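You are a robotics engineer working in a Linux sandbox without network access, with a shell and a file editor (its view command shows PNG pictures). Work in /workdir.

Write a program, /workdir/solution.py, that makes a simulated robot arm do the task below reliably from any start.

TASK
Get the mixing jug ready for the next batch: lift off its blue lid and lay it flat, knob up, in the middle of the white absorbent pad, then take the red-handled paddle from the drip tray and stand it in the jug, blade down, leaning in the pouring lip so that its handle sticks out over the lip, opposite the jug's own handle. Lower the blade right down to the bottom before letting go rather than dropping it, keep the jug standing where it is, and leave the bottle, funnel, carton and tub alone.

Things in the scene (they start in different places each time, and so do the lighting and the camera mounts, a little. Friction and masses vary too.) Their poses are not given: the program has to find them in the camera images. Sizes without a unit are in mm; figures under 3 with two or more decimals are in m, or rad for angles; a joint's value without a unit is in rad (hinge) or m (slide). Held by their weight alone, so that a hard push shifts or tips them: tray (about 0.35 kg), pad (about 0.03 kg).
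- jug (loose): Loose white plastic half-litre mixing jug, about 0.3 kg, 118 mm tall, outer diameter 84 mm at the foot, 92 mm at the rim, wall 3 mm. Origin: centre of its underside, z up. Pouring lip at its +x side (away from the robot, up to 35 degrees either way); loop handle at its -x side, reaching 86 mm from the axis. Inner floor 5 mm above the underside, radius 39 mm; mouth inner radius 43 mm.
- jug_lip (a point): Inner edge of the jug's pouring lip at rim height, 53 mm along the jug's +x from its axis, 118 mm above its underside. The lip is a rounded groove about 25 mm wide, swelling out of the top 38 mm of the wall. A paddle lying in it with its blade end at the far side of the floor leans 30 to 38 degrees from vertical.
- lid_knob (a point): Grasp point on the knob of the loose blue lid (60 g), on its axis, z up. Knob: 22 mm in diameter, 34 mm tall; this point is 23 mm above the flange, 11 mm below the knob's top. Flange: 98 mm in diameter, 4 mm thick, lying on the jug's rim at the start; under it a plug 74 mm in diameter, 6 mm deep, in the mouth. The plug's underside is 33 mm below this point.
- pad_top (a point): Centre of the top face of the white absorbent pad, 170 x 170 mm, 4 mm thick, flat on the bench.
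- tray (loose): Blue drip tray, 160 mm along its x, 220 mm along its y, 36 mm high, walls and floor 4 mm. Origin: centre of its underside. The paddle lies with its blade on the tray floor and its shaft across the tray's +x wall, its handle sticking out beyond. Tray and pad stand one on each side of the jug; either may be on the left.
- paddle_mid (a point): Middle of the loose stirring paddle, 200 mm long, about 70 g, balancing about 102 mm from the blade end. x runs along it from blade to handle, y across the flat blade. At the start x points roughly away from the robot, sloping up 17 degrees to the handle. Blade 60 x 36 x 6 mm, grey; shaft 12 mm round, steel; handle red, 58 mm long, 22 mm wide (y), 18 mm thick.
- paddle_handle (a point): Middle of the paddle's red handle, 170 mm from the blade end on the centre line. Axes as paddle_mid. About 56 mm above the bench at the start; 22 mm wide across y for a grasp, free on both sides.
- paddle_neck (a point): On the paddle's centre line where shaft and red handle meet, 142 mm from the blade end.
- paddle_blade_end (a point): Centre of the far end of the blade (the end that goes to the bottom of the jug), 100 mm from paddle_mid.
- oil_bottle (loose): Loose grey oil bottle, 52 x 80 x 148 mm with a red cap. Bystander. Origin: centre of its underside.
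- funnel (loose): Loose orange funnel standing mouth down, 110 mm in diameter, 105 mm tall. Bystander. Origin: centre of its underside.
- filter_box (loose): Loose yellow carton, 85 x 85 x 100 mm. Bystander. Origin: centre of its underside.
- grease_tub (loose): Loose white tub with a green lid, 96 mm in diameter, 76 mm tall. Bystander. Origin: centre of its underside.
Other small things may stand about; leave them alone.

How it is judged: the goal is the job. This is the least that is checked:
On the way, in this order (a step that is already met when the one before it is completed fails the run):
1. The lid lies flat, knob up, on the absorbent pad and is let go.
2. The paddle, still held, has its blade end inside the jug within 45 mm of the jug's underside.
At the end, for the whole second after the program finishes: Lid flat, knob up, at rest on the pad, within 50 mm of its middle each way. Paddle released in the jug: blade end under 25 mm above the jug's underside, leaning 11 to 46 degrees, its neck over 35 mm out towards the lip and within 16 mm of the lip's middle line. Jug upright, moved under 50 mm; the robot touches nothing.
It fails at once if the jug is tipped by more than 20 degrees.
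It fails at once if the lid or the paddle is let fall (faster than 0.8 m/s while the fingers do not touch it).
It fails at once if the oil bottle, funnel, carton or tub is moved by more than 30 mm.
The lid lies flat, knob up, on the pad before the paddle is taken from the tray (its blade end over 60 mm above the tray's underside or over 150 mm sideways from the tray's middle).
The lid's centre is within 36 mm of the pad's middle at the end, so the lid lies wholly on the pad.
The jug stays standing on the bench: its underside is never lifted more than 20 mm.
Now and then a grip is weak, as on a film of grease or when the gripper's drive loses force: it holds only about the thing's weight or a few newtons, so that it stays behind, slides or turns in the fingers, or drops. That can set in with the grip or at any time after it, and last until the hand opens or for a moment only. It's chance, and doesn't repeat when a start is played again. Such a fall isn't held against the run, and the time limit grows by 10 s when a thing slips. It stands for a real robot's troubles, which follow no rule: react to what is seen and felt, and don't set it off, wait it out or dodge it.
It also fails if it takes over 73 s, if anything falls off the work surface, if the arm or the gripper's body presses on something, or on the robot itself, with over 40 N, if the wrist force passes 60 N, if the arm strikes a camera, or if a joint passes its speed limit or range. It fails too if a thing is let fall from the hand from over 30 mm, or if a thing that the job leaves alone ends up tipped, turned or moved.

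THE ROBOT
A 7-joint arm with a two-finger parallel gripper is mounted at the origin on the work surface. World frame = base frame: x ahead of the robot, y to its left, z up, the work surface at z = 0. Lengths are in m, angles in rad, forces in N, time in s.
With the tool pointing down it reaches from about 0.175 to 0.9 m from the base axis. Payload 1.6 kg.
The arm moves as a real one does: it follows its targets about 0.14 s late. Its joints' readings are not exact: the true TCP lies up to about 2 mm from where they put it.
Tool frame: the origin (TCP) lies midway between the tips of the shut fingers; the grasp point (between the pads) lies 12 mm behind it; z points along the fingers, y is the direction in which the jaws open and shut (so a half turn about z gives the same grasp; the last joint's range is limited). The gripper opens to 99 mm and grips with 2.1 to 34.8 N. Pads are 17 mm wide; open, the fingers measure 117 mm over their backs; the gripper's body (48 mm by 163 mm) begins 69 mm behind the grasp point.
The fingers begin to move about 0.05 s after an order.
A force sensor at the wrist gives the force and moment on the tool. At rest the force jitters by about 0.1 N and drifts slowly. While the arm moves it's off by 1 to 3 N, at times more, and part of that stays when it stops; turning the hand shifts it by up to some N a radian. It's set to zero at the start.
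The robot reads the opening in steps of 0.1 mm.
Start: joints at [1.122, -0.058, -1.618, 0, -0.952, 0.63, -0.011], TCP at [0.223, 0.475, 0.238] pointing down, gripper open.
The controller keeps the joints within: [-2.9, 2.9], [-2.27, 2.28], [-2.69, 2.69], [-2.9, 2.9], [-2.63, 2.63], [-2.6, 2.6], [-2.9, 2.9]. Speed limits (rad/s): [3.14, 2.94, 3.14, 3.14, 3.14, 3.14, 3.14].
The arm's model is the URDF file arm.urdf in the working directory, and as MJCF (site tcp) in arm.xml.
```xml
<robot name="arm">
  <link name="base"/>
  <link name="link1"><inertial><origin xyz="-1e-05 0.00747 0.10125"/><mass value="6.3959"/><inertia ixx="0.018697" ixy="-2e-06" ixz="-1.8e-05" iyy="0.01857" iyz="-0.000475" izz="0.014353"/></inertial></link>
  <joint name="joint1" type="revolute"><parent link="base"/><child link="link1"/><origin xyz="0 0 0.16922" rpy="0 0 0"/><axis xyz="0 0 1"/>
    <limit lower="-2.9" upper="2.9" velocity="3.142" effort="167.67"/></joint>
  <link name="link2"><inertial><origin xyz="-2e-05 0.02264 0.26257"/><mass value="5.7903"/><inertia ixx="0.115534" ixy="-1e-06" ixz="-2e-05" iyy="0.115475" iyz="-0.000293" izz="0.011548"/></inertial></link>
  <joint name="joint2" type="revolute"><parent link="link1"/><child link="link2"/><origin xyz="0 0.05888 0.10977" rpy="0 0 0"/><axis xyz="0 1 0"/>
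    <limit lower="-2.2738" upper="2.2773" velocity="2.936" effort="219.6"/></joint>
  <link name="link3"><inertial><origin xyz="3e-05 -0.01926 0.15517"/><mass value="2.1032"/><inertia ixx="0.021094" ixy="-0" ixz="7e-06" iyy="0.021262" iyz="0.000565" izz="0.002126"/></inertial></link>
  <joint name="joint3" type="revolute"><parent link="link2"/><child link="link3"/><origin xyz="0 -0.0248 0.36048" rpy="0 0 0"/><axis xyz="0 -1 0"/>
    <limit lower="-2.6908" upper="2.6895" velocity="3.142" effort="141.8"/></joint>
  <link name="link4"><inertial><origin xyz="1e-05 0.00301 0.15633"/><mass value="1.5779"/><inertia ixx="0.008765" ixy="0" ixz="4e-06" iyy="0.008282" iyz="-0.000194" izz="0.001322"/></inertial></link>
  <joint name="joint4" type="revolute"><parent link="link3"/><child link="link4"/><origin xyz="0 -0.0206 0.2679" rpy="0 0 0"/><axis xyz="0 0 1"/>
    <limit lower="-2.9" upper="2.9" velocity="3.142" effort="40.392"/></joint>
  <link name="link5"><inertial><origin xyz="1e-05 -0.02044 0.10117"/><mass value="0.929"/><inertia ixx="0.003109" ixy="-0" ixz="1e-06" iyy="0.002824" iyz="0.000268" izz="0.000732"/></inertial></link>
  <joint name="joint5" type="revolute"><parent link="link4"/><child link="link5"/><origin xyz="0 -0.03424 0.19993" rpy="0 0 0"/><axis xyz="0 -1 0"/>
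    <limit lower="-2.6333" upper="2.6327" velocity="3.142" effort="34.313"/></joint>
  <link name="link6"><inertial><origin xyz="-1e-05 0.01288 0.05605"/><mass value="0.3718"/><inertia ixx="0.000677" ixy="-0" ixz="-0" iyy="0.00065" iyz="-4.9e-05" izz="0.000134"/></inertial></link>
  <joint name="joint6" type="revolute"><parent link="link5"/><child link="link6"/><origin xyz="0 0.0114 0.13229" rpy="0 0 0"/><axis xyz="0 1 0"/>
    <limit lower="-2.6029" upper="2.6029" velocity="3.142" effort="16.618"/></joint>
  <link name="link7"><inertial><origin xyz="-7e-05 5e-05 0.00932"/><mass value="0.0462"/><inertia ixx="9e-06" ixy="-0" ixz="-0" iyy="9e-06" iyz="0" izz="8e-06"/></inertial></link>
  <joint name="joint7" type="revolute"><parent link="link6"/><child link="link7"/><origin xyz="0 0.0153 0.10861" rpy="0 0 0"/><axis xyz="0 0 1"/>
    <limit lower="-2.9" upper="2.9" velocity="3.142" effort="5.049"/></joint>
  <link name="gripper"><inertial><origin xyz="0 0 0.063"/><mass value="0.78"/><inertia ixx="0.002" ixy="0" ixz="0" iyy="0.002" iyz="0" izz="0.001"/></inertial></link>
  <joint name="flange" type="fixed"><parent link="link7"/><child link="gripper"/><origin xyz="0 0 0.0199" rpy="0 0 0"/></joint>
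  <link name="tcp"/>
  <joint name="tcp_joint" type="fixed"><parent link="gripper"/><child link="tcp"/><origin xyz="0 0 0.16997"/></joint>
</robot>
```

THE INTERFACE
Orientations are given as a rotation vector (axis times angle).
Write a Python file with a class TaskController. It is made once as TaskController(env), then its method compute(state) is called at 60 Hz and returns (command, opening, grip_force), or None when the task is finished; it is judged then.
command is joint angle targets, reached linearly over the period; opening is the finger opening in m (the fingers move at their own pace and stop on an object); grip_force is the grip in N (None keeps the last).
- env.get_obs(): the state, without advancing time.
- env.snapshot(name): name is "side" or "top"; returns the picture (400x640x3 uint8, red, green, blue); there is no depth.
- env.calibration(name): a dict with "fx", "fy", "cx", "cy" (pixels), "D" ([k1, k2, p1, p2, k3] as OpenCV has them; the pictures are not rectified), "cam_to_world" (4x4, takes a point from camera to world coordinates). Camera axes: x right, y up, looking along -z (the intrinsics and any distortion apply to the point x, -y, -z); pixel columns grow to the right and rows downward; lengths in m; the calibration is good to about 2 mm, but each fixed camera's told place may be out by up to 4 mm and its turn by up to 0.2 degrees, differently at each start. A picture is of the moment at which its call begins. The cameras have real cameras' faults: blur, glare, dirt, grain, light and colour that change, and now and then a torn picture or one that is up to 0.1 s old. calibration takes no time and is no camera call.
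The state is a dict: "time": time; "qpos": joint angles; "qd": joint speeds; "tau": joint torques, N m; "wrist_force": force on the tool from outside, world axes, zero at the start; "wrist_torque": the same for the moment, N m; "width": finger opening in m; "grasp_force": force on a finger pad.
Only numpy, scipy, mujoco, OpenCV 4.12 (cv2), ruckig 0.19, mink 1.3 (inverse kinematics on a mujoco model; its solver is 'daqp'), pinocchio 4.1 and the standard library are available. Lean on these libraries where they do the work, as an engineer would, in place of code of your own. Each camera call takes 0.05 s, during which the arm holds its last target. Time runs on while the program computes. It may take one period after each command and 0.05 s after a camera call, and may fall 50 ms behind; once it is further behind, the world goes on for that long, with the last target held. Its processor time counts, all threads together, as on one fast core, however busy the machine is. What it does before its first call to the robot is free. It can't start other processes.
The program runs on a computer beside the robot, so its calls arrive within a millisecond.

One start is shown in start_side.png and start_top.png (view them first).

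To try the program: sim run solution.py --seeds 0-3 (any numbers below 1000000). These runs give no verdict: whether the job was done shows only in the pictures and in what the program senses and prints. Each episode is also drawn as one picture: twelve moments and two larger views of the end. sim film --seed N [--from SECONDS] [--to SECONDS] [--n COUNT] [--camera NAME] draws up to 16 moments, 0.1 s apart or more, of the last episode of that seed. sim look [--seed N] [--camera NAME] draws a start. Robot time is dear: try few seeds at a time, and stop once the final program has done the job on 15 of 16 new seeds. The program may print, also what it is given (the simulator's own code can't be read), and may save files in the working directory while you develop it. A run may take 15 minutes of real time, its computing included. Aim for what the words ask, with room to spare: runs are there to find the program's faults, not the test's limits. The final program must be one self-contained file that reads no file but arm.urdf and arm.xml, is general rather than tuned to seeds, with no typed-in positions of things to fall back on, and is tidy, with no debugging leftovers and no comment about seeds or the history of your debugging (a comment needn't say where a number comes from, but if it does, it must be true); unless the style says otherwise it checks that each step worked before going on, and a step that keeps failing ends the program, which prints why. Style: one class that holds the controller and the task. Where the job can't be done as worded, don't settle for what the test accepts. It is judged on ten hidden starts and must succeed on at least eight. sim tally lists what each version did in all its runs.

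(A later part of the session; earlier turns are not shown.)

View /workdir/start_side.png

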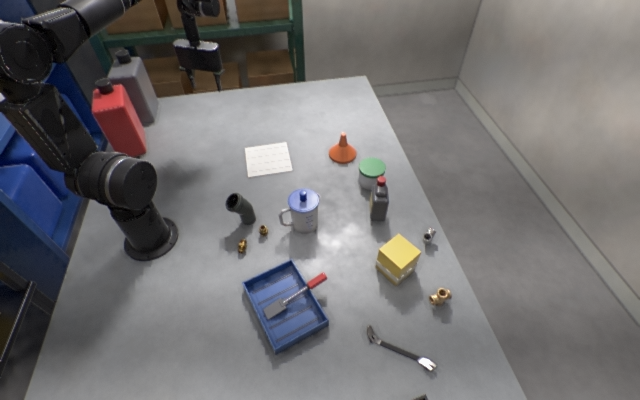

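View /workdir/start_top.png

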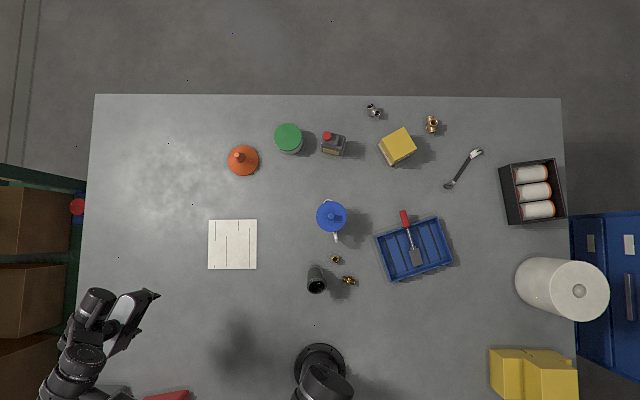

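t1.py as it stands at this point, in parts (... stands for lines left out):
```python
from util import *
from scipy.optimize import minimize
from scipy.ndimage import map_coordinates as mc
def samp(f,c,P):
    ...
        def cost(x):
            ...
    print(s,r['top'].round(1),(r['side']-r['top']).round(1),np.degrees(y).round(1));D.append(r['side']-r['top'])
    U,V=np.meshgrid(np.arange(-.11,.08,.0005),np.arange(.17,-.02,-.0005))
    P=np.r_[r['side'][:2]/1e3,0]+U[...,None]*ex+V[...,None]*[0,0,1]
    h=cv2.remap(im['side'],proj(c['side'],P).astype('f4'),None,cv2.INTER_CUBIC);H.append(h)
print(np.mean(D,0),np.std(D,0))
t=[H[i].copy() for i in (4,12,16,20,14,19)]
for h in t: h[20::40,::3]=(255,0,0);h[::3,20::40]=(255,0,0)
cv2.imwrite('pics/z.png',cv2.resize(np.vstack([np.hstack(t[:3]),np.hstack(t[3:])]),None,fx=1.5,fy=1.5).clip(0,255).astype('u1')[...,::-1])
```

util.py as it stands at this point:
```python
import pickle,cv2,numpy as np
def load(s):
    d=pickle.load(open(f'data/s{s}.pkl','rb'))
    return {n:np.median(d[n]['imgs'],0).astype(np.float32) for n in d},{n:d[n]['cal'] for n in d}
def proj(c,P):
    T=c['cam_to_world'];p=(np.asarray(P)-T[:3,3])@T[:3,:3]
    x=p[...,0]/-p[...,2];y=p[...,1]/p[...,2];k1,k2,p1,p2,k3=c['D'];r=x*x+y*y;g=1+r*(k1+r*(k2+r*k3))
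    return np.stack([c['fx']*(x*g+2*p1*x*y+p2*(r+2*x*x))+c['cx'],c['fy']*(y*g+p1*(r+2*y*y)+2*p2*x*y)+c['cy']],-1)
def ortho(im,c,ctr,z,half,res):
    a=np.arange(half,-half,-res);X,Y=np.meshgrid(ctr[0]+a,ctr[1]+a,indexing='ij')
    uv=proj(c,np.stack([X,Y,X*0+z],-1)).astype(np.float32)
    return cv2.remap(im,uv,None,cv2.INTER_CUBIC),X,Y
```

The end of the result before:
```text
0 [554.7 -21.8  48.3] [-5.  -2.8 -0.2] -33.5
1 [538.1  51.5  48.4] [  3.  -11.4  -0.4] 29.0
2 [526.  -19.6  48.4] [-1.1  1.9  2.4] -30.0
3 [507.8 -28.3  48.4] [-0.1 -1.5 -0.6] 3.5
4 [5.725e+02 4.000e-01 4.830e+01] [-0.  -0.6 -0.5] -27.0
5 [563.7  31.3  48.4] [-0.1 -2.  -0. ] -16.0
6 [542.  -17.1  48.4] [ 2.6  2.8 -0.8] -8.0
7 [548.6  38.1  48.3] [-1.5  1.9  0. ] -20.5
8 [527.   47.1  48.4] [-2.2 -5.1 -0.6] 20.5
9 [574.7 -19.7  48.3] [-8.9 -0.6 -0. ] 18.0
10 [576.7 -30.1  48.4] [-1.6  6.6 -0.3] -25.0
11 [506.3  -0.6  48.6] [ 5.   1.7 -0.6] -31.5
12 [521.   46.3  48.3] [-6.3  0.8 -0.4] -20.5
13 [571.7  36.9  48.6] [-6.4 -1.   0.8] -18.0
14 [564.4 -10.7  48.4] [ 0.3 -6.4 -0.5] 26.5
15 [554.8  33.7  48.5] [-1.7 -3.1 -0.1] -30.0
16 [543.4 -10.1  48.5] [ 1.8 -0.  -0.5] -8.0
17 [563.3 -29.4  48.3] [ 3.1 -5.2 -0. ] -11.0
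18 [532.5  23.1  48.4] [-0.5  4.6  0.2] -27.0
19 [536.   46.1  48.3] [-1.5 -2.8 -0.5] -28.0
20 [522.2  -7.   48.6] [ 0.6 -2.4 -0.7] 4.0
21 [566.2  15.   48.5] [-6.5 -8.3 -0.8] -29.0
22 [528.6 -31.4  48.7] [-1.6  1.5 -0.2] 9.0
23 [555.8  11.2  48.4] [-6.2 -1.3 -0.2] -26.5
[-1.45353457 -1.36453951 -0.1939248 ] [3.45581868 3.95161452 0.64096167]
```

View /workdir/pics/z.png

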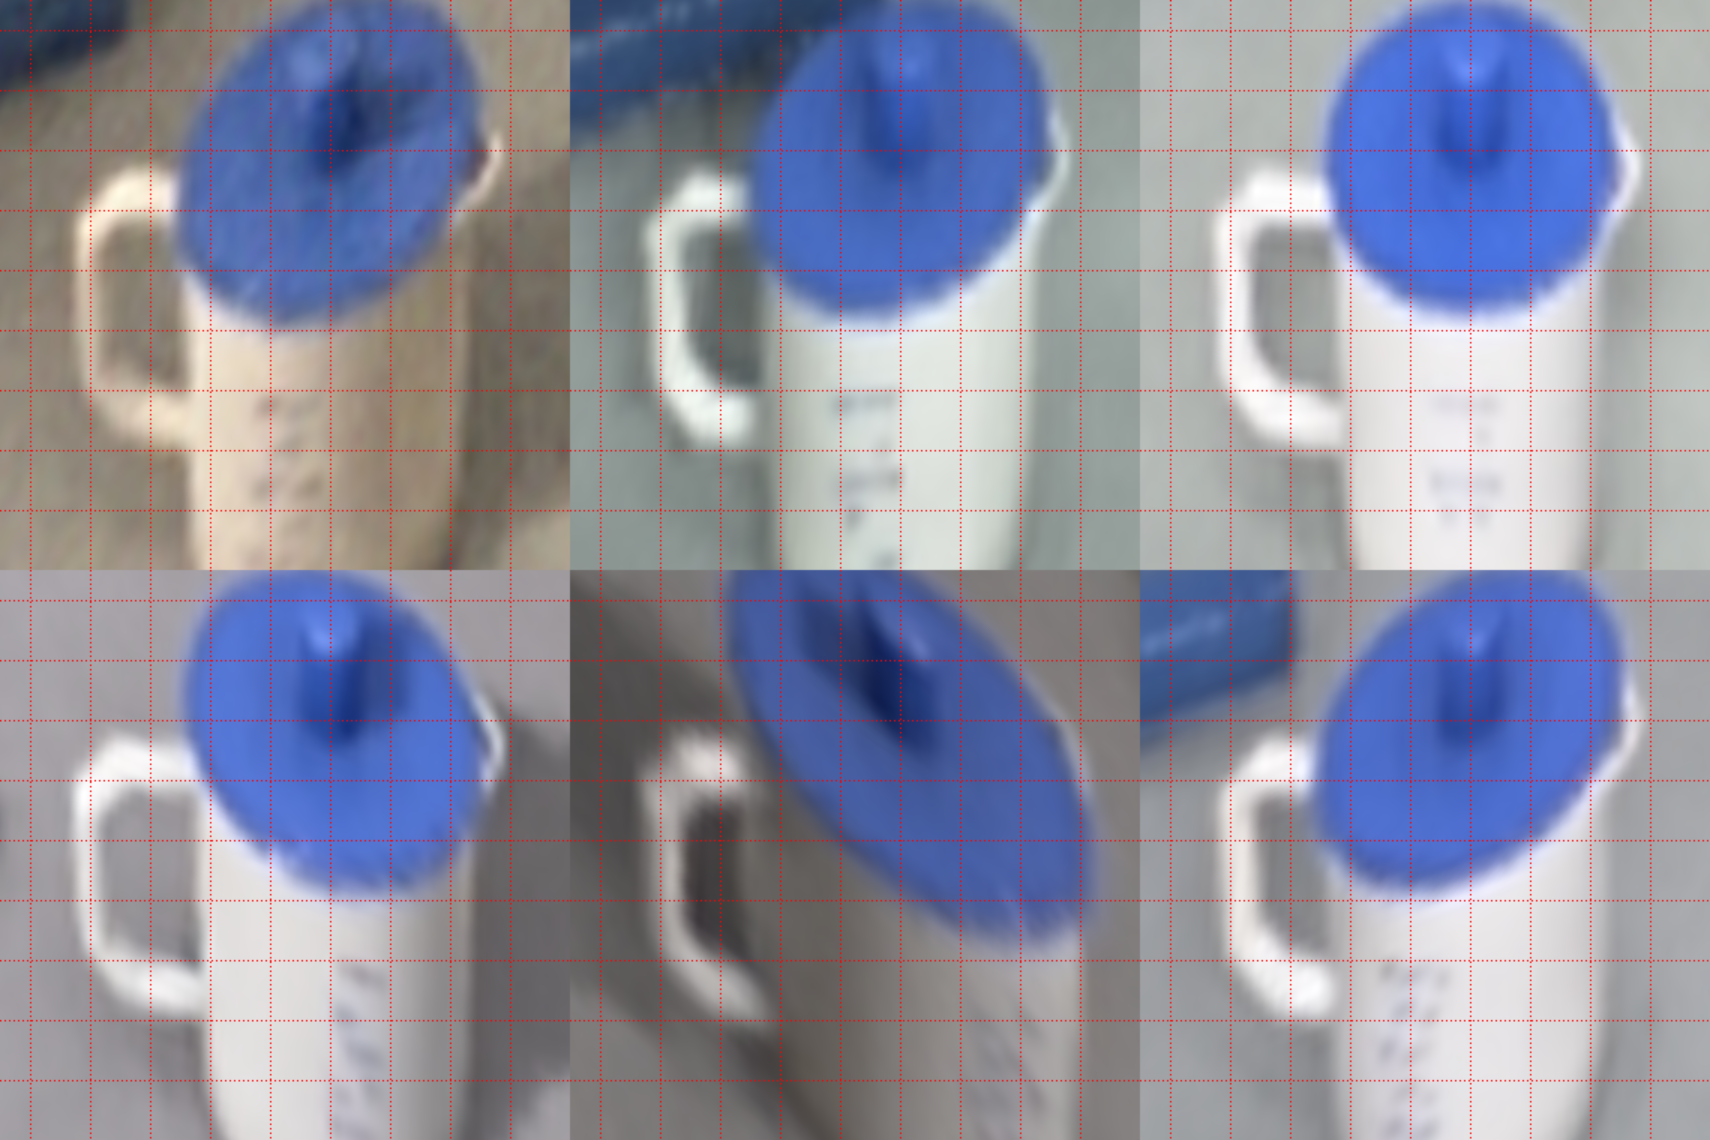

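```bash
cd /workdir; cat > solution.py <<'E'
"""Lay the jug's lid on the pad, then stand the paddle in the jug's pouring lip.

Things are located by fitting their known outlines to both camera pictures.
Each half of the job is a look / act / look loop, so a slip is followed by a
new attempt from wherever the thing has ended up.

A hand pose is (x, y, z, yaw, tilt) of the grasp point.  The jaws are always
level; at tilt 0 the fingers point down, and a positive tilt swings their tips
towards the heading `yaw`.  A paddle pose is (x, y, z, yaw, slope) of the middle
of its handle, the angles being those of the line from blade to handle.
"""
import cv2
import mink
import mujoco
import numpy as np
import ruckig
from scipy.interpolate import CubicSpline
from scipy.optimize import differential_evolution
from scipy.spatial.transform import Rotation

DT = 1 / 60
DEG = np.pi / 180
UP = np.array([0.0, 0.0, 1.0])
CAMERAS = ("top", "side")
SEARCH_X, SEARCH_Y = (0.15, 0.90), (-0.55, 0.55)   # bench area within reach
ATTEMPTS = 4

GRASP_DEPTH = 0.012         # grasp point behind the finger tips
JOINT_SPEED = 1.8
WRIST_TURN = 158 * DEG      # usable hand yaw either side of the arm's plane
MAX_TILT = 62 * DEG
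TRAVEL_Z = 0.25             # the empty hand clears everything at this height

RIM_Z, RIM_RADIUS, FLOOR_Z = 0.118, 0.0445, 0.005
JUG_HANDLE = np.array([(-0.052, 0.104), (-0.070, 0.105), (-0.081, 0.095),
                       (-0.079, 0.050), (-0.065, 0.033)])   # centre line (x, z)
LID_RADIUS = 0.049
LID_ON_JUG_Z = 0.121        # lid heights are those of the flange's visible edge
LID_ON_BENCH_Z = 0.009
KNOB_GRASP = 0.021          # grasp point above that edge
PAD_HALF, PAD_Z = 0.085, 0.004
HANDLE_TO_BLADE_END = 0.170
PADDLE_START_Z, PADDLE_START_SLOPE = 0.056, 17 * DEG
PADDLE_CARRY_Z = 0.33       # a hanging blade clears the jug and the bottle
BLADE_SEAT_X = -0.028       # blade end in the jug's frame when it is let go
RELEASE_SLOPE = 57 * DEG


class TaskController:
    def __init__(self, env):
        cv2.setNumThreads(1)
        self.env = env
        self.state = env.get_obs()

        model = mujoco.MjModel.from_xml_path("arm.xml")
        self.arm = mink.Configuration(model)
        self.joint_limits = [mink.ConfigurationLimit(model, min_distance_from_limits=0.06)]
        self.tcp_task = mink.FrameTask("tcp", "site", 1.0, 0.3)
        self.posture_task = mink.PostureTask(model, 2e-3)
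        self.q = np.array(self.state["qpos"], float)
        self.posture_task.set_target(self.q)
        self.arm.update(self.q)
        tcp = self.arm.get_transform_frame_to_world("tcp", "site").as_matrix()
        yaw = np.arctan2(-tcp[0, 1], tcp[1, 1])
        self.home = np.r_[tcp[:3, 3] + GRASP_DEPTH * UP, yaw, 0.0]
        self.pose = self.home.copy()
        self.opening, self.grip = self.state["width"], 20.0

        self.cameras, self.pictures = {}, {}
        for name in CAMERAS:
            cal = env.calibration(name)
            K = np.array([[cal["fx"], 0, cal["cx"]], [0, cal["fy"], cal["cy"]], [0, 0, 1]])
            to_world = np.array(cal["cam_to_world"], float)
            self.cameras[name] = {
                "origin": to_world[:3, 3].copy(),
                "matrix": K @ np.diag([1, -1, -1]) @ to_world[:3, :3].T,
                "rectify": cv2.initUndistortRectifyMap(
                    K, np.array(cal["D"], float), None, K, (640, 400), cv2.CV_32FC1)}
        self.jug = None     # x, y, yaw
        self.pad = None     # x, y
        self.script = self._task()

    def compute(self, state):
        self.state = state
        try:
            next(self.script)
        except StopIteration:
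            return None
        except RuntimeError as reason:
            self._say(f"giving up: {reason}")
            return None
        return self.q.copy(), self.opening, self.grip

    def _say(self, text):
        print(f"[{self.state['time']:4.1f} s] {text}")

    # ------------------------------------------------------------------ task
#TASK
    # ---------------------------------------------------------------- motion
#MOTION
    # ---------------------------------------------------------------- vision

    def _look(self, frames=3):
        """Take rectified pictures, scaled so that the bench is about (1, 1, 1)."""
        bench = self._bench_grid(0.0, 0.02)
        for name in CAMERAS:
            raw = np.sort([self.env.snapshot(name) for _ in range(frames)], axis=0)[frames // 2]
            picture = cv2.remap(raw.astype(np.float32), *self.cameras[name]["rectify"],
                                cv2.INTER_CUBIC)
            picture = cv2.GaussianBlur(picture, (0, 0), 0.6)
            self.pictures[name] = picture / np.median(self._sample(name, picture, bench), (0, 1))

    def _sample(self, name, image, points):
        """Values of one camera's image at world points (..., 3)."""
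        camera = self.cameras[name]
        p = (points - camera["origin"]) @ camera["matrix"].T
        pixels = (p[..., :2] / p[..., 2:]).astype(np.float32).reshape(-1, p.shape[-2], 2)
        values = cv2.remap(image, pixels, None, cv2.INTER_LINEAR, borderMode=cv2.BORDER_REPLICATE)
        return values.reshape(p.shape[:-1] + image.shape[2:])

    def _along_top_ray(self, point, z):
        """The points at heights z that the top camera sees in line with `point`."""
        origin = self.cameras["top"]["origin"]
        return origin + np.multiply.outer((z - origin[2]) / (point[2] - origin[2]), point - origin)

    def _grey(self):
        return {name: cv2.cvtColor(p, cv2.COLOR_RGB2GRAY) for name, p in self.pictures.items()}

    def _blueness(self):
        return {name: p[..., 2] - p[..., 0] for name, p in self.pictures.items()}

    def _redness(self):
        """High on red, but not on orange or yellow."""
        return {name: np.maximum(p[..., 0] - p[..., 1] - 2 * np.maximum(p[..., 1] - p[..., 2], 0), 0)
                for name, p in self.pictures.items()}

    @staticmethod
    def _bench_grid(z, step):
        x, y = np.meshgrid(np.arange(*SEARCH_X, step), np.arange(*SEARCH_Y, step), indexing="ij")
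        return np.stack([x, y, np.full_like(x, z)], -1)

    @staticmethod
    def _axes(yaw, slope=0.0):
        """Rotation(s) whose x axis has that heading and slope and whose y axis is level."""
        angles = np.stack(np.broadcast_arrays(yaw, -slope), -1)
        return Rotation.from_euler("ZY", angles).as_matrix()

    @staticmethod
    def _placed(points, origins, rotations):
        """Model points (m, 3) at each of n poses: (n, m, 3)."""
        return origins[:, None] + points @ rotations.transpose(0, 2, 1)

    @staticmethod
    def _fit(score, middle, spread, generations=40, population=15):
        """Maximise score(*parameter_arrays) within middle +- spread: (parameters, score)."""
        bounds = np.c_[np.subtract(middle, spread), np.add(middle, spread)]
        best = differential_evolution(
            lambda x: -score(*x), bounds, maxiter=generations, popsize=population, tol=1e-3,
            recombination=0.9, vectorized=True, updating="deferred", polish=False, rng=0)
        return best.x, -best.fun

    def _blobs(self, image, threshold, z, min_area, max_area):
        """Centres of the patches above threshold in the top view, taken to be at height z."""
        step = 0.003
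        grid = self._bench_grid(z, step)
        mask = (self._sample("top", image, grid) > threshold).astype(np.uint8)
        count, labels, stats, _ = cv2.connectedComponentsWithStats(mask)
        return [grid[labels == i].mean(0) for i in range(1, count)
                if min_area < stats[i, cv2.CC_STAT_AREA] * step ** 2 < max_area]

    def _lid_score(self, name, blue, centres, rotations):
        """How well the lid's flange matches the edge of a blue patch (0 to 1)."""
        ring = self._axes(np.arange(48) * np.pi / 24)[:, :, 0]
        inner, outer = (self._sample(name, blue, self._placed(ring * r, centres, rotations))
                        for r in (LID_RADIUS - 0.003, LID_RADIUS + 0.002))
        step = inner - outer
        return (step / (0.25 + np.abs(step))).mean(1)

    def _find_lid(self):
        """The lid wherever it lies: (centre, angle from level)."""
        blue = self._blueness()
        found = []
        for blob in self._blobs(blue["top"], 0.2, RIM_Z / 2, 0.003, 0.012):
            def score(dx, dy, z, roll, pitch):
                centres = self._along_top_ray(blob, z) + np.c_[dx, dy, 0 * z]
                rotations = Rotation.from_rotvec(np.c_[roll, pitch, 0 * z]).as_matrix()
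                return np.mean([self._lid_score(n, blue[n], centres, rotations) for n in CAMERAS], 0)
            for z in (0.015, 0.065, 0.115):
                x, quality = self._fit(score, [0, 0, z, 0, 0], [0.012, 0.012, 0.025, 0.8, 0.8])
                centre = self._along_top_ray(blob, x[2]) + [x[0], x[1], 0]
                found.append((quality, centre, np.hypot(x[3], x[4])))
        quality, centre, tilt = max(found, key=lambda f: f[0], default=(0, None, None))
        self.dbg['lid'] = quality
        if quality < 0.2:
            raise RuntimeError("the lid is not to be seen")
        return centre, tilt

    def _align_cameras(self, lid):
        """Shift both cameras to agree on the lid, whose height on the jug is known."""
        blue = self._blueness()
        seen = {}
        for name in CAMERAS:
            def score(x, y):
                return self._lid_score(name, blue[name], np.c_[x, y, LID_ON_JUG_Z + 0 * x],
                                       self._axes(0 * x))
            seen[name] = self._fit(score, lid[:2], [0.016, 0.016])[0]
        agreed = 0.55 * seen["top"] + 0.45 * seen["side"]
        self.dbg['cam'] = (seen['side'] - seen['top']) * 1e3
        for name in CAMERAS:
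            self.cameras[name]["origin"][:2] += agreed - seen[name]
        return np.r_[agreed, LID_ON_JUG_Z]

    def _find_pad(self):
        """Middle of the pad: a square that is brighter than the bench along all its sides."""
        grey = self._grey()
        along = np.linspace(-0.078, 0.078, 14)
        sides = self._axes(np.arange(4) * np.pi / 2)
        inner, outer = (self._placed(np.c_[half + 0 * along, along, 0 * along], np.zeros((4, 3)),
                                     sides).reshape(-1, 3)
                        for half in (PAD_HALF - 0.005, PAD_HALF + 0.005))

        def score(x, y, yaw):
            pose = np.c_[x, y, PAD_Z + 0 * x], self._axes(yaw)
            a, b = self._placed(inner, *pose), self._placed(outer, *pose)
            step = np.array([self._sample(n, grey[n], a) - self._sample(n, grey[n], b)
                             for n in CAMERAS])
            by_side = (step / (0.04 + np.abs(step))).reshape(2, len(x), 4, -1).mean((0, 3))
            return (by_side.mean(1) + by_side.min(1)) / 2

        # Coarse search: correlate inward-pointing gradients with the square's outline.
        cell, reach = 0.004, 33
        grid = self._bench_grid(PAD_Z, cell)
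        slope = 0
        for name in CAMERAS:
            plan = cv2.GaussianBlur(self._sample(name, grey[name], grid), (0, 0), 1.0)
            gradient = np.array(np.gradient(plan))
            slope = slope + gradient / (0.01 + np.hypot(*gradient))
        peaks = []
        for yaw in np.arange(0, 90, 5) * DEG:
            turn = self._axes(yaw)[:2]
            rows, cols = np.rint(turn @ (inner + outer).T / 2 / cell).astype(int) + reach
            kernel = np.zeros((2, 2 * reach + 1, 2 * reach + 1), np.float32)
            kernel[:, rows, cols] = turn @ (inner - outer).T
            votes = sum(cv2.filter2D(s, -1, k) for s, k in zip(slope, kernel))
            peaks.append(np.r_[grid.reshape(-1, 3)[votes.argmax(), :2], yaw])
        start = peaks[score(*np.transpose(peaks)).argmax()]
        pad, quality = self._fit(score, start, [0.008, 0.008, 5 * DEG])
        self.dbg['pad'] = np.r_[pad[2], quality]
        if quality < 0.15:
            raise RuntimeError("the pad is not to be seen")
        return pad[:2]

    def _ridge(self, name, image, points, tangents, offset):
        """Image on a thin bar minus the image `offset` to one side, and to the other."""
        across = np.cross(tangents, points - self.cameras[name]["origin"])
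        across *= offset / np.linalg.norm(across, axis=-1, keepdims=True)
        on, left, right = self._sample(name, image, np.array([points, points + across, points - across]))
        return on - left, on - right

    def _paddle_score(self, name, red, centres, rotations):
        """How well the paddle's handle, shaft and blade match one picture (each up to 1)."""
        picture = self.pictures[name]
        axis = rotations[:, None, :, 0]

        def at(x, y=0.0):
            x, y = np.broadcast_arrays(x, y)
            return self._placed(np.c_[x, y, 0 * x], centres, rotations)

        def strength(step):
            size = np.linalg.norm(step, axis=-1)
            return size / (0.3 + size)

        left, right = self._ridge(name, red, at(np.linspace(-0.024, 0.024, 7)), axis, 0.0135)
        ends = self._sample(name, red, at([-0.026, 0.026])) - self._sample(name, red, at([-0.033, 0.033]))
        flanks = np.add(*self._ridge(name, red, at(np.linspace(-0.024, 0.024, 7)), axis, 0.008))
        step = np.c_[(left + right - flanks) / 2, ends, ends]
        handle = (step / (0.25 + np.abs(step))).mean(1)

        left, right = self._ridge(name, picture, at(np.linspace(-0.098, -0.036, 10)), axis, 0.009)
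        shaft = np.minimum(strength(left), strength(right)).mean(1)

        x, y = np.linspace(-0.166, -0.114, 8), np.linspace(-0.013, 0.013, 8)
        edges = [(at(x, 0.015), at(x, 0.021)), (at(x, -0.015), at(x, -0.021)),
                 (at(-0.167, y), at(-0.173, y))]
        blade = np.mean([strength(self._sample(name, picture, a) - self._sample(name, picture, b))
                         for a, b in edges], (0, 2))
        return np.array([handle, shaft, blade])

    def _find_paddle(self, untouched):
        """Pose of the loose paddle; until it has been touched its height and slope are known."""
        red = self._redness()
        if untouched:
            searches = [([0, 0, PADDLE_START_Z, 0, PADDLE_START_SLOPE],
                         [0.01, 0.01, 0.0005, 60 * DEG, 0.1 * DEG])]
        else:
            searches = [([0, 0, z, yaw, 30 * DEG], [0.012, 0.012, 0.045, 100 * DEG, 60 * DEG])
                        for z in (0.05, 0.135) for yaw in (0, np.pi)]
        found = []
        for blob in self._blobs(red["top"], 0.2, PADDLE_START_Z, 2.5e-4, 3e-3):
            def score(dx, dy, z, yaw, slope):
                pose = self._along_top_ray(blob, z) + np.c_[dx, dy, 0 * z], self._axes(yaw, slope)
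                parts = np.mean([self._paddle_score(n, red[n], *pose) for n in CAMERAS], 0)
                return np.dot([0.5, 0.25, 0.25], parts)
            for middle, spread in searches:
                x, quality = self._fit(score, middle, spread)
                centre = self._along_top_ray(blob, x[2]) + [x[0], x[1], 0]
                found.append((quality, np.r_[centre, x[3:]]))
        quality, paddle = max(found, key=lambda f: f[0], default=(0, None))
        self.dbg['paddle'] = np.array(sorted(f[0] for f in found)[::-1][:3])
        if quality < 0.25:
            raise RuntimeError("the paddle is not to be seen")
        return paddle
E
cat > off.py <<'E'
import pickle,numpy as np,cv2,time,importlib
import solution as S
np.set_printoptions(precision=3,suppress=True,linewidth=200)
class Env:
    def __init__(s,f): s.set(f)
    def set(s,f): s.d=pickle.load(open(f,'rb')) if isinstance(f,str) else f; s.i=0
    def get_obs(s): return dict(qpos=np.array([1.122,-0.058,-1.618,0,-0.952,0.63,-0.011]),width=.099,time=0)
    def calibration(s,n): return s.d[n]['cal']
    def snapshot(s,n): s.i+=1; return s.d[n]['imgs'][s.i%len(s.d[n]['imgs'])]
class C(S.TaskController):
    dbg={}
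    def _task(s): yield
def px(c,n,P):
    p=(np.asarray(P)-c.cameras[n]['origin'])@c.cameras[n]['matrix'].T;return p[...,:2]/p[...,2:]
def crop(c,n,ctr,polys,h=50,k=3):
    u,v=px(c,n,ctr).astype(int);im=cv2.getRectSubPix((c.pictures[n]*140).clip(0,255).astype('u1'),(2*h+1,2*h+1),(float(u),float(v)))
    im=cv2.resize(im,None,fx=k,fy=k,interpolation=cv2.INTER_CUBIC)
    for P in polys:
        for q in (px(c,n,P)-[u-h,v-h]+.5)*k-.5: cv2.circle(im,tuple(np.rint(q).astype(int).tolist()),1,(0,255,0),-1)
    return im
def padpts(c,p):
    return p[:3]+np.array([[.029,.011,0],[.029,-.011,0],[-.029,.011,0],[-.029,-.011,0],[-.07,0,0],[-.11,.018,0],[-.11,-.018,0],[-.17,.018,0],[-.17,-.018,0]])@c._axes(p[3],p[4]).T
def sheet(A,w,f='pics/z.png'):
    A=A+[A[0]*0]*(-len(A)%w);cv2.imwrite(f,np.vstack([np.hstack(A[i:i+w]) for i in range(0,len(A),w)])[...,::-1])
if __name__=='__main__':
  A=[]
  for s in range(24):
    c=C(Env(f'data/s{s}.pkl'));T=[time.process_time()];t=lambda:T.append(time.process_time())
    c._look(5);t();l,ti=c._find_lid();t();lid=c._align_cameras(l);t();pad=c._find_pad();t();g=c._find_paddle(False);t();p=c._find_paddle(True);t()
    print(s,l,round(ti*57,1),pad,p,(g-p)*[1e3,1e3,1e3,57,57],*[np.round(v,2) for v in c.dbg.values()])
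    P=np.r_[pad,.004]+np.array([[1,1,0],[1,-1,0],[-1,1,0],[-1,-1,0],[0,0,0]])*.085@c._axes(c.dbg['pad'][0]).T
    A+=[crop(c,'top',P[-1],[P],42,2)]+[crop(c,n,padpts(c,p)[4],[padpts(c,p)],42,2) for n in S.CAMERAS]
  print(np.diff(T),c.home);sheet(A,12)
E
python3 -c "import scipy;print(scipy.__version__)"; python3 off.py
```

View /workdir/pics/z.png

```text
1.16.1
0 [ 0.554 -0.022  0.119] 2.3 [0.434 0.318] [ 0.548 -0.379  0.056 -0.402  0.295] [ 0.534 -0.15  -0.293 -0.004 -0.728] 0.52 [-5.03 -2.64] [1.25 0.86] [0.67 0.2 ]
1 [0.54  0.052 0.109] 2.7 [ 0.418 -0.273] [0.547 0.242 0.056 0.018 0.295] [ 0.742 -0.463  0.946  0.433 -0.851] 0.57 [  2.91 -11.68] [1.53 0.91] [0.66 0.16]
2 [ 0.525 -0.02   0.123] 7.1 [0.421 0.304] [ 0.545 -0.325  0.056 -0.285  0.295] [-1.208  0.356  4.927  0.188  0.603] 0.47 [-1.57  0.48] [0.14 0.89] [0.6  0.23]
3 [ 0.508 -0.029  0.12 ] 0.7 [0.445 0.268] [ 0.547 -0.268  0.056  0.011  0.295] [ 0.309 -0.307  3.144 -0.061 -0.199] 0.54 [-0.45 -0.83] [0.45 0.91] [0.59 0.2 ]
4 [0.572 0.    0.121] 1.2 [ 0.423 -0.277] [ 0.566  0.259  0.056 -0.027  0.295] [ 0.164 -0.689  2.478  0.287 -0.255] 0.59 [ 0.02 -0.48] [1.44 0.92] [0.58 0.2 ]
5 [0.564 0.031 0.119] 1.8 [0.402 0.321] [ 0.533 -0.27   0.056 -0.223  0.295] [ 0.42  -0.29  -2.905 -0.227 -2.695] 0.52 [-0.12 -1.81] [0.34 0.55] [0.55 0.23]
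6 [ 0.542 -0.017  0.125] 0.3 [0.44 0.27] [ 0.492 -0.203  0.056  0.282  0.296] [ 0.39   0.332 -2.098  0.117 -2.   ] 0.57 [2.83 2.7 ] [0.29 0.92] [0.73 0.21]
7 [0.548 0.038 0.123] 2.2 [ 0.414 -0.295] [ 0.551  0.282  0.056 -0.195  0.295] [ 0.66   0.775 -1.28   0.64  -1.205] 0.57 [-1.65  2.71] [0.05 0.87] [0.55 0.22]
8 [0.527 0.048 0.115] 0.6 [0.406 0.286] [ 0.53  -0.326  0.056 -0.2    0.295] [ 0.365 -0.083  2.852  0.262 -0.467] 0.55 [-2.09 -5.11] [1.5  0.86] [0.68 0.16]
9 [ 0.573 -0.019  0.12 ] 2.6 [0.402 0.291] [ 0.503 -0.329  0.056 -0.351  0.296] [-0.266 -0.081  1.72   0.006  0.176] 0.47 [-9.09 -0.42] [0.29 0.74] [0.61 0.2 ]
10 [ 0.575 -0.03   0.128] 0.5 [ 0.434 -0.277] [ 0.539  0.27   0.056 -0.142  0.295] [ 1.112 -1.554  4.105  0.595 -0.357] 0.59 [-1.63  6.43] [0.43 0.89] [0.59 0.19]
11 [ 0.507 -0.001  0.123] 2.3 [ 0.438 -0.305] [ 0.559  0.33   0.056 -0.007  0.295] [ 0.683  0.645 -1.633  0.77  -2.2  ] 0.48 [5.12 1.87] [0.29 0.51] [0.54 0.13]
12 [0.52  0.046 0.121] 1.4 [ 0.405 -0.303] [0.558 0.291 0.056 0.016 0.296] [ 0.613  1.653 -3.822  0.47  -1.491] 0.55 [-6.08  0.81] [1.53 0.93] [0.62 0.19]
13 [0.57  0.037 0.12 ] 3.6 [ 0.404 -0.295] [0.551 0.378 0.056 0.226 0.296] [ 0.192  0.94  -1.929  0.841 -1.925] 0.49 [-6.24 -0.68] [1.48 0.89] [0.53 0.22]
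14 [ 0.565 -0.011  0.114] 2.0 [ 0.437 -0.28 ] [ 0.54   0.304  0.056 -0.361  0.295] [ 1.406  0.739 -3.196  0.917 -2.497] 0.6 [ 0.69 -6.69] [0.01 0.93] [0.52 0.21]
15 [0.555 0.034 0.118] 2.1 [ 0.432 -0.267] [0.527 0.349 0.056 0.259 0.298] [ 0.517  2.148 -4.328  0.62  -1.985] 0.57 [-1.95 -3.41] [0.39 0.94] [0.6  0.21 0.12]
16 [ 0.544 -0.01   0.121] 1.6 [ 0.409 -0.286] [0.507 0.309 0.056 0.139 0.298] [ 0.454  1.393 -2.688  0.784 -1.865] 0.61 [1.39 0.16] [0.49 0.89] [0.64 0.19]
17 [ 0.565 -0.03   0.116] 1.8 [ 0.403 -0.262] [0.561 0.229 0.056 0.074 0.295] [ 0.538  0.294 -0.058  0.509 -0.535] 0.56 [ 2.95 -4.75] [1.11 0.91] [0.6 0.2]
18 [0.532 0.023 0.127] 2.2 [ 0.454 -0.268] [0.529 0.305 0.056 0.17  0.295] [ 0.415  0.169 -0.436  0.629 -1.164] 0.58 [-0.83  4.77] [1.09 0.8 ] [0.63 0.18]
19 [0.536 0.046 0.118] 2.3 [ 0.427 -0.284] [ 0.525  0.324  0.056 -0.064  0.297] [ 1.216  1.022 -2.064  0.904 -1.87 ] 0.59 [-1.26 -2.07] [0.12 0.93] [0.61 0.17]
20 [ 0.523 -0.007  0.119] 2.2 [0.441 0.284] [ 0.523 -0.358  0.056 -0.188  0.295] [ 0.017  0.141  2.705  0.169 -0.45 ] 0.62 [ 0.83 -2.8 ] [0.31 0.92] [0.69 0.22]
21 [0.566 0.015 0.111] 1.0 [0.459 0.304] [ 0.558 -0.248  0.056  0.13   0.295] [ 0.688  0.381 -1.669  0.529 -2.029] 0.53 [-5.87 -8.11] [0.2  0.89] [0.57 0.18]
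22 [ 0.528 -0.032  0.123] 1.5 [ 0.427 -0.302] [ 0.505  0.243  0.056 -0.372  0.295] [ 1.999 -1.916  2.923  0.585 -1.052] 0.61 [-1.76  1.3 ] [0.29 0.92] [0.56 0.21]
23 [0.555 0.011 0.119] 2.1 [ 0.402 -0.298] [ 0.559  0.286  0.056 -0.132  0.296] [ 0.012 -0.211  0.402  0.203 -0.479] 0.58 [-6.25 -1.46] [1.46 0.91] [0.54 0.19]
[0.055 0.1   0.011 0.077 0.753 0.151] [0.222 0.475 0.251 1.133 0.   ]
```

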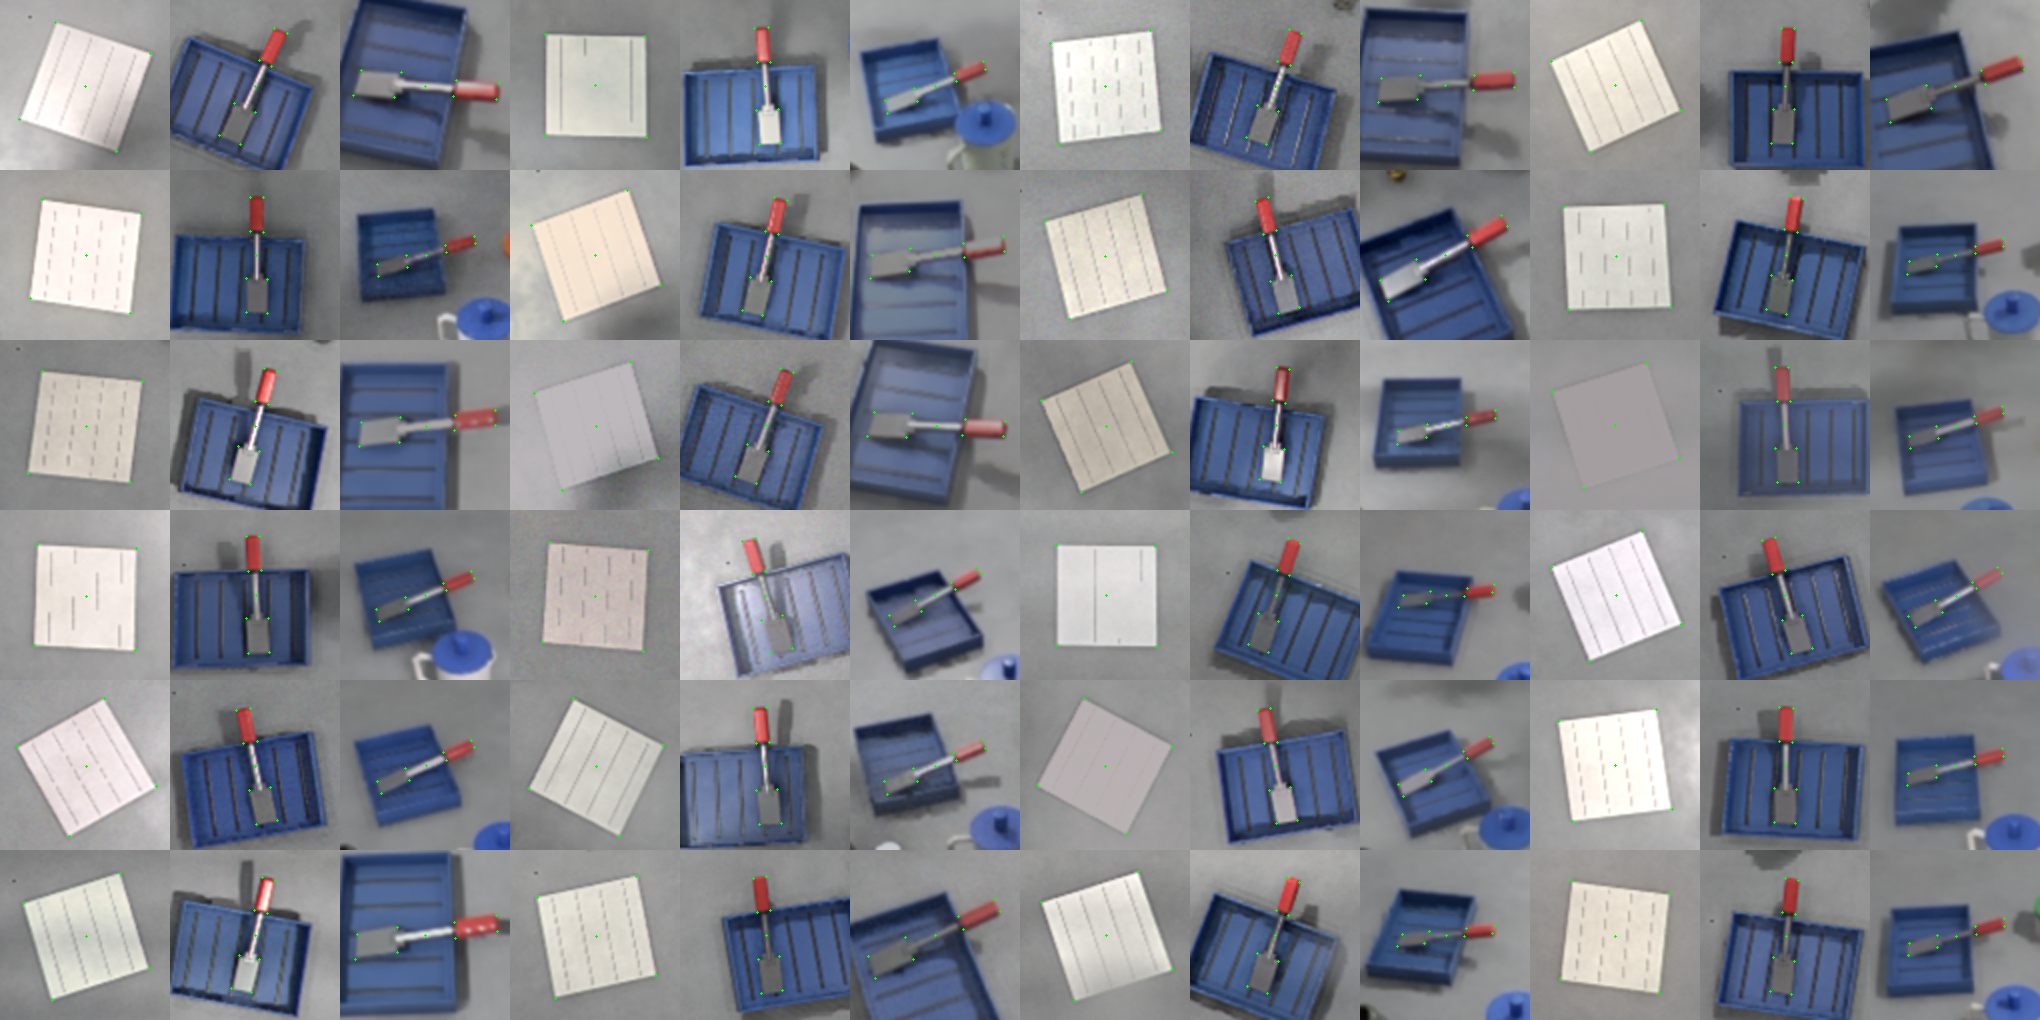

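```bash
cd /workdir; cat > task.txt <<'E'

    def _task(self):
        self._look(5)
        lid = self._align_cameras(self._find_lid()[0])
        self.jug = np.r_[lid[:2], 0.0]
        self.pad = self._find_pad()
        yield from self._move_lid(lid)
        yield from self._stand_back_and_look()
        lid, tilt = self._find_lid()
        self._say(f"lid {lid[:2]-self.pad} {lid[2]} {tilt}")
        self._find_jug()
        paddle = self._find_paddle(True)
        yield from self._move_paddle(paddle)
        yield from self._stand_back_and_look()
        paddle = self._find_paddle(False)
        self._say(f"paddle {self._in_jug_frame(paddle[:3])} {(paddle[3]-self.jug[2])/DEG} {paddle[4]/DEG}")

    def _stand_back_and_look(self):
        if self.pose[2] < TRAVEL_Z - 0.03:
            yield from self._move(self._at_height(self.pose, TRAVEL_Z - 0.02))
        yield from self._move(self.home)
        self._look(5)

    def _move_lid(self, lid):
        """One attempt to carry the lid to the middle of the pad."""
        yaw = np.arctan2(lid[1], lid[0])
        grasp = np.r_[lid + KNOB_GRASP * UP, yaw, 0.0]
        self.opening = 0.06
        yield from self._move(self._at_height(grasp, TRAVEL_Z - 0.03))
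        yield from self._move(grasp, speed=0.2, guard=10.0)
        if not (yield from self._close(25.0)):
            return
        yield from self._move(self._at_height(grasp, LID_ON_JUG_Z + KNOB_GRASP + 0.025), speed=0.2)
        yield from self._move(np.r_[self.pad, self.pose[2:]], speed=0.4)
        seat = PAD_Z + LID_ON_BENCH_Z + KNOB_GRASP
        yield from self._move(self._at_height(self.pose, seat + 0.012), speed=0.2, guard=8.0)
        touched = yield from self._touch_down(seat - 0.006)
        self._say(f"lid touch {touched} {self.pose[2]-seat}")
        yield from self._release(0.06)

    def _move_paddle(self, paddle):
        tilt = np.clip(paddle[4] - 37 * DEG, -22 * DEG, 25 * DEG)
        grasp = np.r_[paddle[:4], tilt]
        self.opening = 0.05
        ready = self._backed_off(grasp, 0.05)
        yield from self._move(self._at_height(ready, TRAVEL_Z - 0.03))
        yield from self._move(ready)
        yield from self._move(grasp, speed=0.1, guard=8.0)
        if not (yield from self._close(32.0)):
            return
        self.held_angle = paddle[4] - tilt
        self.held_end = self._axes(0.0, self.held_angle)[:, 0] * -HANDLE_TO_BLADE_END
        yield from self._move(np.r_[grasp[:2], PADDLE_CARRY_Z - 0.02, grasp[3], 15 * DEG], speed=0.4)
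        slope = min(90 * DEG, MAX_TILT + self.held_angle)
        yield from self._move(self._hand_for_blade(0, 0.155, slope), speed=0.4)
        yield from self._wait(0.25)
        self._look()
        yield from self._move(self._hand_for_blade(-0.005, 0.025, slope), speed=0.15, guard=5.0)
        a = np.array([-0.005, 0.025, slope]); b = np.array([BLADE_SEAT_X, 0.017, RELEASE_SLOPE])
        yield from self._follow([self._hand_for_blade(*p) for p in np.linspace(a, b, 12)], 0.1, 5.0)
        self._look()
        seat = self._hand_for_blade(BLADE_SEAT_X, FLOOR_Z + 0.002, RELEASE_SLOPE)[2]
        touched = yield from self._touch_down(seat - 0.006)
        self._say(f"paddle touch {touched} {self.pose[2]-seat}")
        yield from self._release(0.05)
        yield from self._move(self._backed_off(self.pose, 0.08), speed=0.2)

    def _in_jug_frame(self, point):
        return (point - np.r_[self.jug[:2], 0.0]) @ self._axes(self.jug[2])

    def _hand_for_blade(self, x, z, slope):
        """Hand pose that puts the held blade's end at (x, z) in the jug's plane of symmetry."""
        yaw, tilt = self.jug[2], slope - self.held_angle
        end = np.r_[self.jug[:2], 0.0] + self._axes(yaw) @ [x, 0.0, z]
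        return np.r_[end - self._axes(yaw, tilt) @ self.held_end, yaw, tilt]

E
cat > motion.txt <<'E'

    @staticmethod
    def _at_height(pose, z):
        return np.r_[pose[:2], z, pose[3:]]

    def _backed_off(self, pose, distance):
        return np.r_[pose[:3] + distance * self._axes(*pose[3:])[:, 2], pose[3:]]

    def _solve(self, pose, q):
        """Joint angles for a hand pose, continuing from q."""
        rotation = self._axes(*pose[3:]) * [-1, 1, -1]
        self.tcp_task.set_target(mink.SE3.from_rotation_and_translation(
            mink.SO3.from_matrix(rotation), pose[:3] + GRASP_DEPTH * rotation[:, 2]))
        self.arm.update(q)
        self.posture_task.set_target(q + 0.15 * (self.rest - q))
        for _ in range(20):
            step = mink.solve_ik(self.arm, [self.tcp_task, self.posture_task], 1.0, "daqp",
                                 limits=self.joint_limits)
            self.arm.integrate_inplace(step, 1.0)
            if np.linalg.norm(self.tcp_task.compute_error(self.arm)) < 1e-4:
                return self.arm.q
        raise RuntimeError(f"the arm cannot reach {np.round(pose, 3)}")

    def _move(self, pose, speed=0.6, guard=None):
        """Move in a straight line; True if a force above `guard` stopped the move."""
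        return (yield from self._follow(np.linspace(self.pose, pose, 12), speed, guard))

    def _follow(self, poses, speed, guard=None):
        poses = np.array(poses)
        joints = [self.q]
        for pose in poses[1:]:
            joints.append(self._solve(pose, joints[-1]))
        knots = np.linspace(0, 1, len(poses))
        joint_path, pose_path = CubicSpline(knots, joints), CubicSpline(knots, poses)
        length = np.linalg.norm(pose_path(knots, 1)[:, :3], axis=1).max() + 1e-4
        swing = np.abs(joint_path(knots, 1)).max() + 1e-4
        plan, timing = ruckig.InputParameter(1), ruckig.Trajectory(1)
        plan.current_position, plan.target_position = [0.0], [1.0]
        plan.max_velocity = [min(speed / length, JOINT_SPEED / swing)]
        plan.max_acceleration = [min(1.5 / length, 5.0 / swing)]
        plan.max_jerk = [8 * plan.max_acceleration[0]]
        ruckig.Ruckig(1).calculate(plan, timing)

        free_force = np.array(self.state["wrist_force"])
        for t in np.arange(DT, timing.duration + DT, DT):
            s = timing.at_time(t)[0][0]
            self.q, self.pose = joint_path(s), pose_path(s)
            yield
            if guard and np.linalg.norm(self.state["wrist_force"] - free_force) > guard:
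                # The arm trails its targets: go back to where it really is.
                passed = np.linspace(0, s, 200)
                s = passed[np.linalg.norm(joint_path(passed) - self.state["qpos"], axis=1).argmin()]
                self.q, self.pose = joint_path(s), pose_path(s)
                yield from self._wait(0.2)
                return True
        return False

    def _touch_down(self, lowest):
        """Creep down until the held thing is felt to land, at most to height `lowest`."""
        yield from self._wait(0.3)
        return (yield from self._move(self._at_height(self.pose, lowest), speed=0.012, guard=1.2))

    def _wait(self, seconds):
        for _ in range(round(seconds / DT)):
            yield

    def _close(self, force):
        """Shut the fingers; True if they have something of the knob's or handle's size."""
        yield from self._wait(0.15)
        self.opening, self.grip = 0.0, force
        yield from self._wait(0.7)
        self._say(f"closed {self.state['width']} {self.state['grasp_force']}")
        return 0.015 < self.state["width"] < 0.030

    def _release(self, opening):
        """Ease the fingers apart, so that the thing settles between them."""
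        width = self.state["width"]
        for self.opening in np.linspace(width - 0.002, width + 0.005, 24):
            yield
        self.opening = opening
        yield from self._wait(0.35)

E
cat >> solution.py <<'E'

    def _find_jug(self):
        """Update the open jug's place and heading from its rim, lip and handle."""
        grey = self._grey()
        angle = np.r_[np.arange(-24, 25, 4), np.arange(36, 325, 12)] * DEG
        def rim_at(angle):
            radius = RIM_RADIUS + 0.010 * np.exp(-(angle / (17 * DEG)) ** 2)
            return self._axes(angle)[:, :, 0] * radius[:, None]
        rim, rim_tangent = rim_at(angle), rim_at(angle + 0.02) - rim_at(angle - 0.02)
        corners = np.insert(JUG_HANDLE, 1, 0.0, axis=1)
        bar = np.r_[np.linspace(corners[0], corners[1], 7), np.linspace(corners[1], corners[2], 4)[1:]]

        def score(x, y, yaw):
            origins, rotations = np.c_[x, y, 0 * x], self._axes(yaw)
            def bright(name, points, tangents, offset):
                step = np.array(self._ridge(name, grey[name], self._placed(points, origins, rotations),
                                   self._placed(tangents, 0 * origins, rotations), offset))
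                return (step / (0.2 + np.abs(step))).mean((0, 2))
            return 0.7 * bright("top", rim, rim_tangent, 0.004) + 0.3 * bright("top", bar, np.eye(3)[:1], 0.009)
        self.jug, quality = self._fit(score, self.jug, [0.012, 0.012, 45 * DEG], population=30)
        self._say(f"jug {self.jug} {quality}")
E
python3 - <<'E'
s=open('solution.py').read()
s=s.replace('#TASK\n',open('task.txt').read()).replace('#MOTION\n',open('motion.txt').read()).replace("self.posture_task.set_target(self.q)","self.rest = self.q.copy()")
# posture pull in proportion to the distance covered
s=s.replace("def _solve(self, pose, q):","def _solve(self, pose, q, relax):").replace("0.15 * (self.rest - q)","relax * (self.rest - q)").replace("self._solve(pose, joints[-1])","self._solve(pose, joints[-1], relax)").replace("        joints = [self.q]\n","        joints = [self.q]\n        relax = min(0.3, 2 * np.linalg.norm(poses[1] - poses[0]))\n")
s=s.replace("self.rest = self.q.copy()","self.rest = self.q * [0, 1, 1, 0, 1, 1, 0]")
open('solution.py','w').write(s)
E
cat > devtail.py <<'E'

import pickle, hashlib
np.set_printoptions(precision=4,suppress=True,linewidth=200)
_Base=TaskController
class _Env:
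    def __init__(s,e): s.e=e; s.buf={n:[] for n in CAMERAS}
    def get_obs(s): return s.e.get_obs()
    def calibration(s,n): return s.e.calibration(n)
    def snapshot(s,n):
        i=s.e.snapshot(n); s.buf[n].append(i); return i
class TaskController(_Base):
    def __init__(s,env):
        s.dbg={}; s.log=[]; s.looks=[]
        super().__init__(_Env(env))
        s.id=hashlib.md5(np.asarray(env.calibration('top')['cam_to_world']).tobytes()).hexdigest()[:6]; print('ID',s.id)
    def _look(s,*a,**k):
        s.env.buf={n:[] for n in CAMERAS}
        r=super()._look(*a,**k)
        d={n:dict(cal=s.env.calibration(n),imgs=s.env.buf[n],origin=s.cameras[n]['origin'].copy()) for n in CAMERAS}
        d.update(t=s.state['time'],pose=s.pose.copy(),jug=s.jug,held=(getattr(s,'held_angle',None),getattr(s,'held_end',None)))
        s.looks.append(d); return r
    def compute(s,st):
        r=super().compute(st)
        if r is not None: r=s.fault(st,r)
        s.log.append(np.r_[st['time'],s.pose,st['wrist_force'],st['wrist_torque'],st['width'],st['grasp_force'],st['qpos'],s.q])
        if r is None or len(s.log)%300==0: np.save(f'data/{s.id}.npy',np.array(s.log))
        if r is None: pickle.dump(s.looks,open(f'data/{s.id}.pkl','wb'))
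        return r
    def fault(s,st,r): return r
E
cat > dev.sh <<'E'
cat solution.py devtail.py $2 > dev.py; sim run dev.py --seeds $1 | tee dev.log | grep -v '^ *ID\|printed:'
python3 - <<'P'
import re,os
for s,h in re.findall(r'seed (\d+):.*?ID (\w+)',open('dev.log').read(),re.S):
    for e in('pkl','npy'):
        if os.path.exists(f'data/{h}.{e}'): os.rename(f'data/{h}.{e}',f'data/r{s}.{e}')
P
E
cat > dry.py <<'E'
from off import *
# kinematic dry run
for s,jy in ((0,-35),(0,35),(13,-35),(13,35),(3,0)):
    c=C(Env(f'data/s{s}.pkl'));c._look();lid=c._align_cameras(c._find_lid()[0]);c.pad=c._find_pad();p=c._find_paddle(True);c.jug=np.r_[lid[:2],jy*S.DEG]
    c._say=lambda t:0;c.state.update(wrist_force=np.zeros(3),width=.022,grasp_force=30);Q=[]
    for g in (c._move_lid(lid),c._stand_back_and_look(),c._move_paddle(p),c._stand_back_and_look()):
        for _ in g: Q.append(c.q)
    Q=np.array(Q);print(len(Q)/60,Q.min(0),Q.max(0),np.abs(np.diff(Q,axis=0)).max(0)*60,Q[-1],sep='\n  ')
E
python3 dry.py
```

```text
24.983333333333334
  [-0.65  -0.553 -2.368 -1.028 -1.114  0.222 -0.289]
  [ 1.122  0.715 -0.89   0.065 -0.629  1.134  1.591]
  [1.338 1.199 1.376 1.317 0.44  0.801 1.805]
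  [ 1.122 -0.059 -1.619  0.    -0.949  0.632 -0.011]
24.466666666666665
  [-0.65  -0.481 -2.294 -0.076 -1.114  0.334 -1.677]
  [ 1.122  0.715 -0.89   1.013 -0.675  1.134  0.664]
  [1.516 1.199 1.376 1.182 0.4   0.801 1.48 ]
  [ 1.122 -0.06  -1.621  0.    -0.946  0.635 -0.011]
24.183333333333334
  [-0.644 -0.6   -2.258 -1.039 -1.192  0.313 -0.708]
  [ 1.122  0.711 -0.899  0.109 -0.66   1.122  1.697]
  [1.809 1.241 1.324 1.128 0.454 0.888 1.292]
  [ 1.122 -0.059 -1.619  0.    -0.949  0.632 -0.011]
24.783333333333335
  [-0.644 -0.6   -2.322 -0.114 -1.192  0.21  -1.574]
  [ 1.122  0.711 -0.899  1.019 -0.629  1.122  0.434]
  [1.809 1.241 1.324 1.304 0.454 0.888 1.806]
  [ 1.122 -0.06  -1.621  0.    -0.946  0.635 -0.011]
23.916666666666668
  [-0.554 -0.923 -2.564 -0.135 -1.092 -0.127 -0.567]
  [ 1.122  0.564 -1.115  0.332 -0.72   0.99   0.587]
  [1.411 1.282 1.193 0.648 0.414 0.801 1.118]
  [ 1.122 -0.059 -1.619  0.    -0.951  0.63  -0.011]
```

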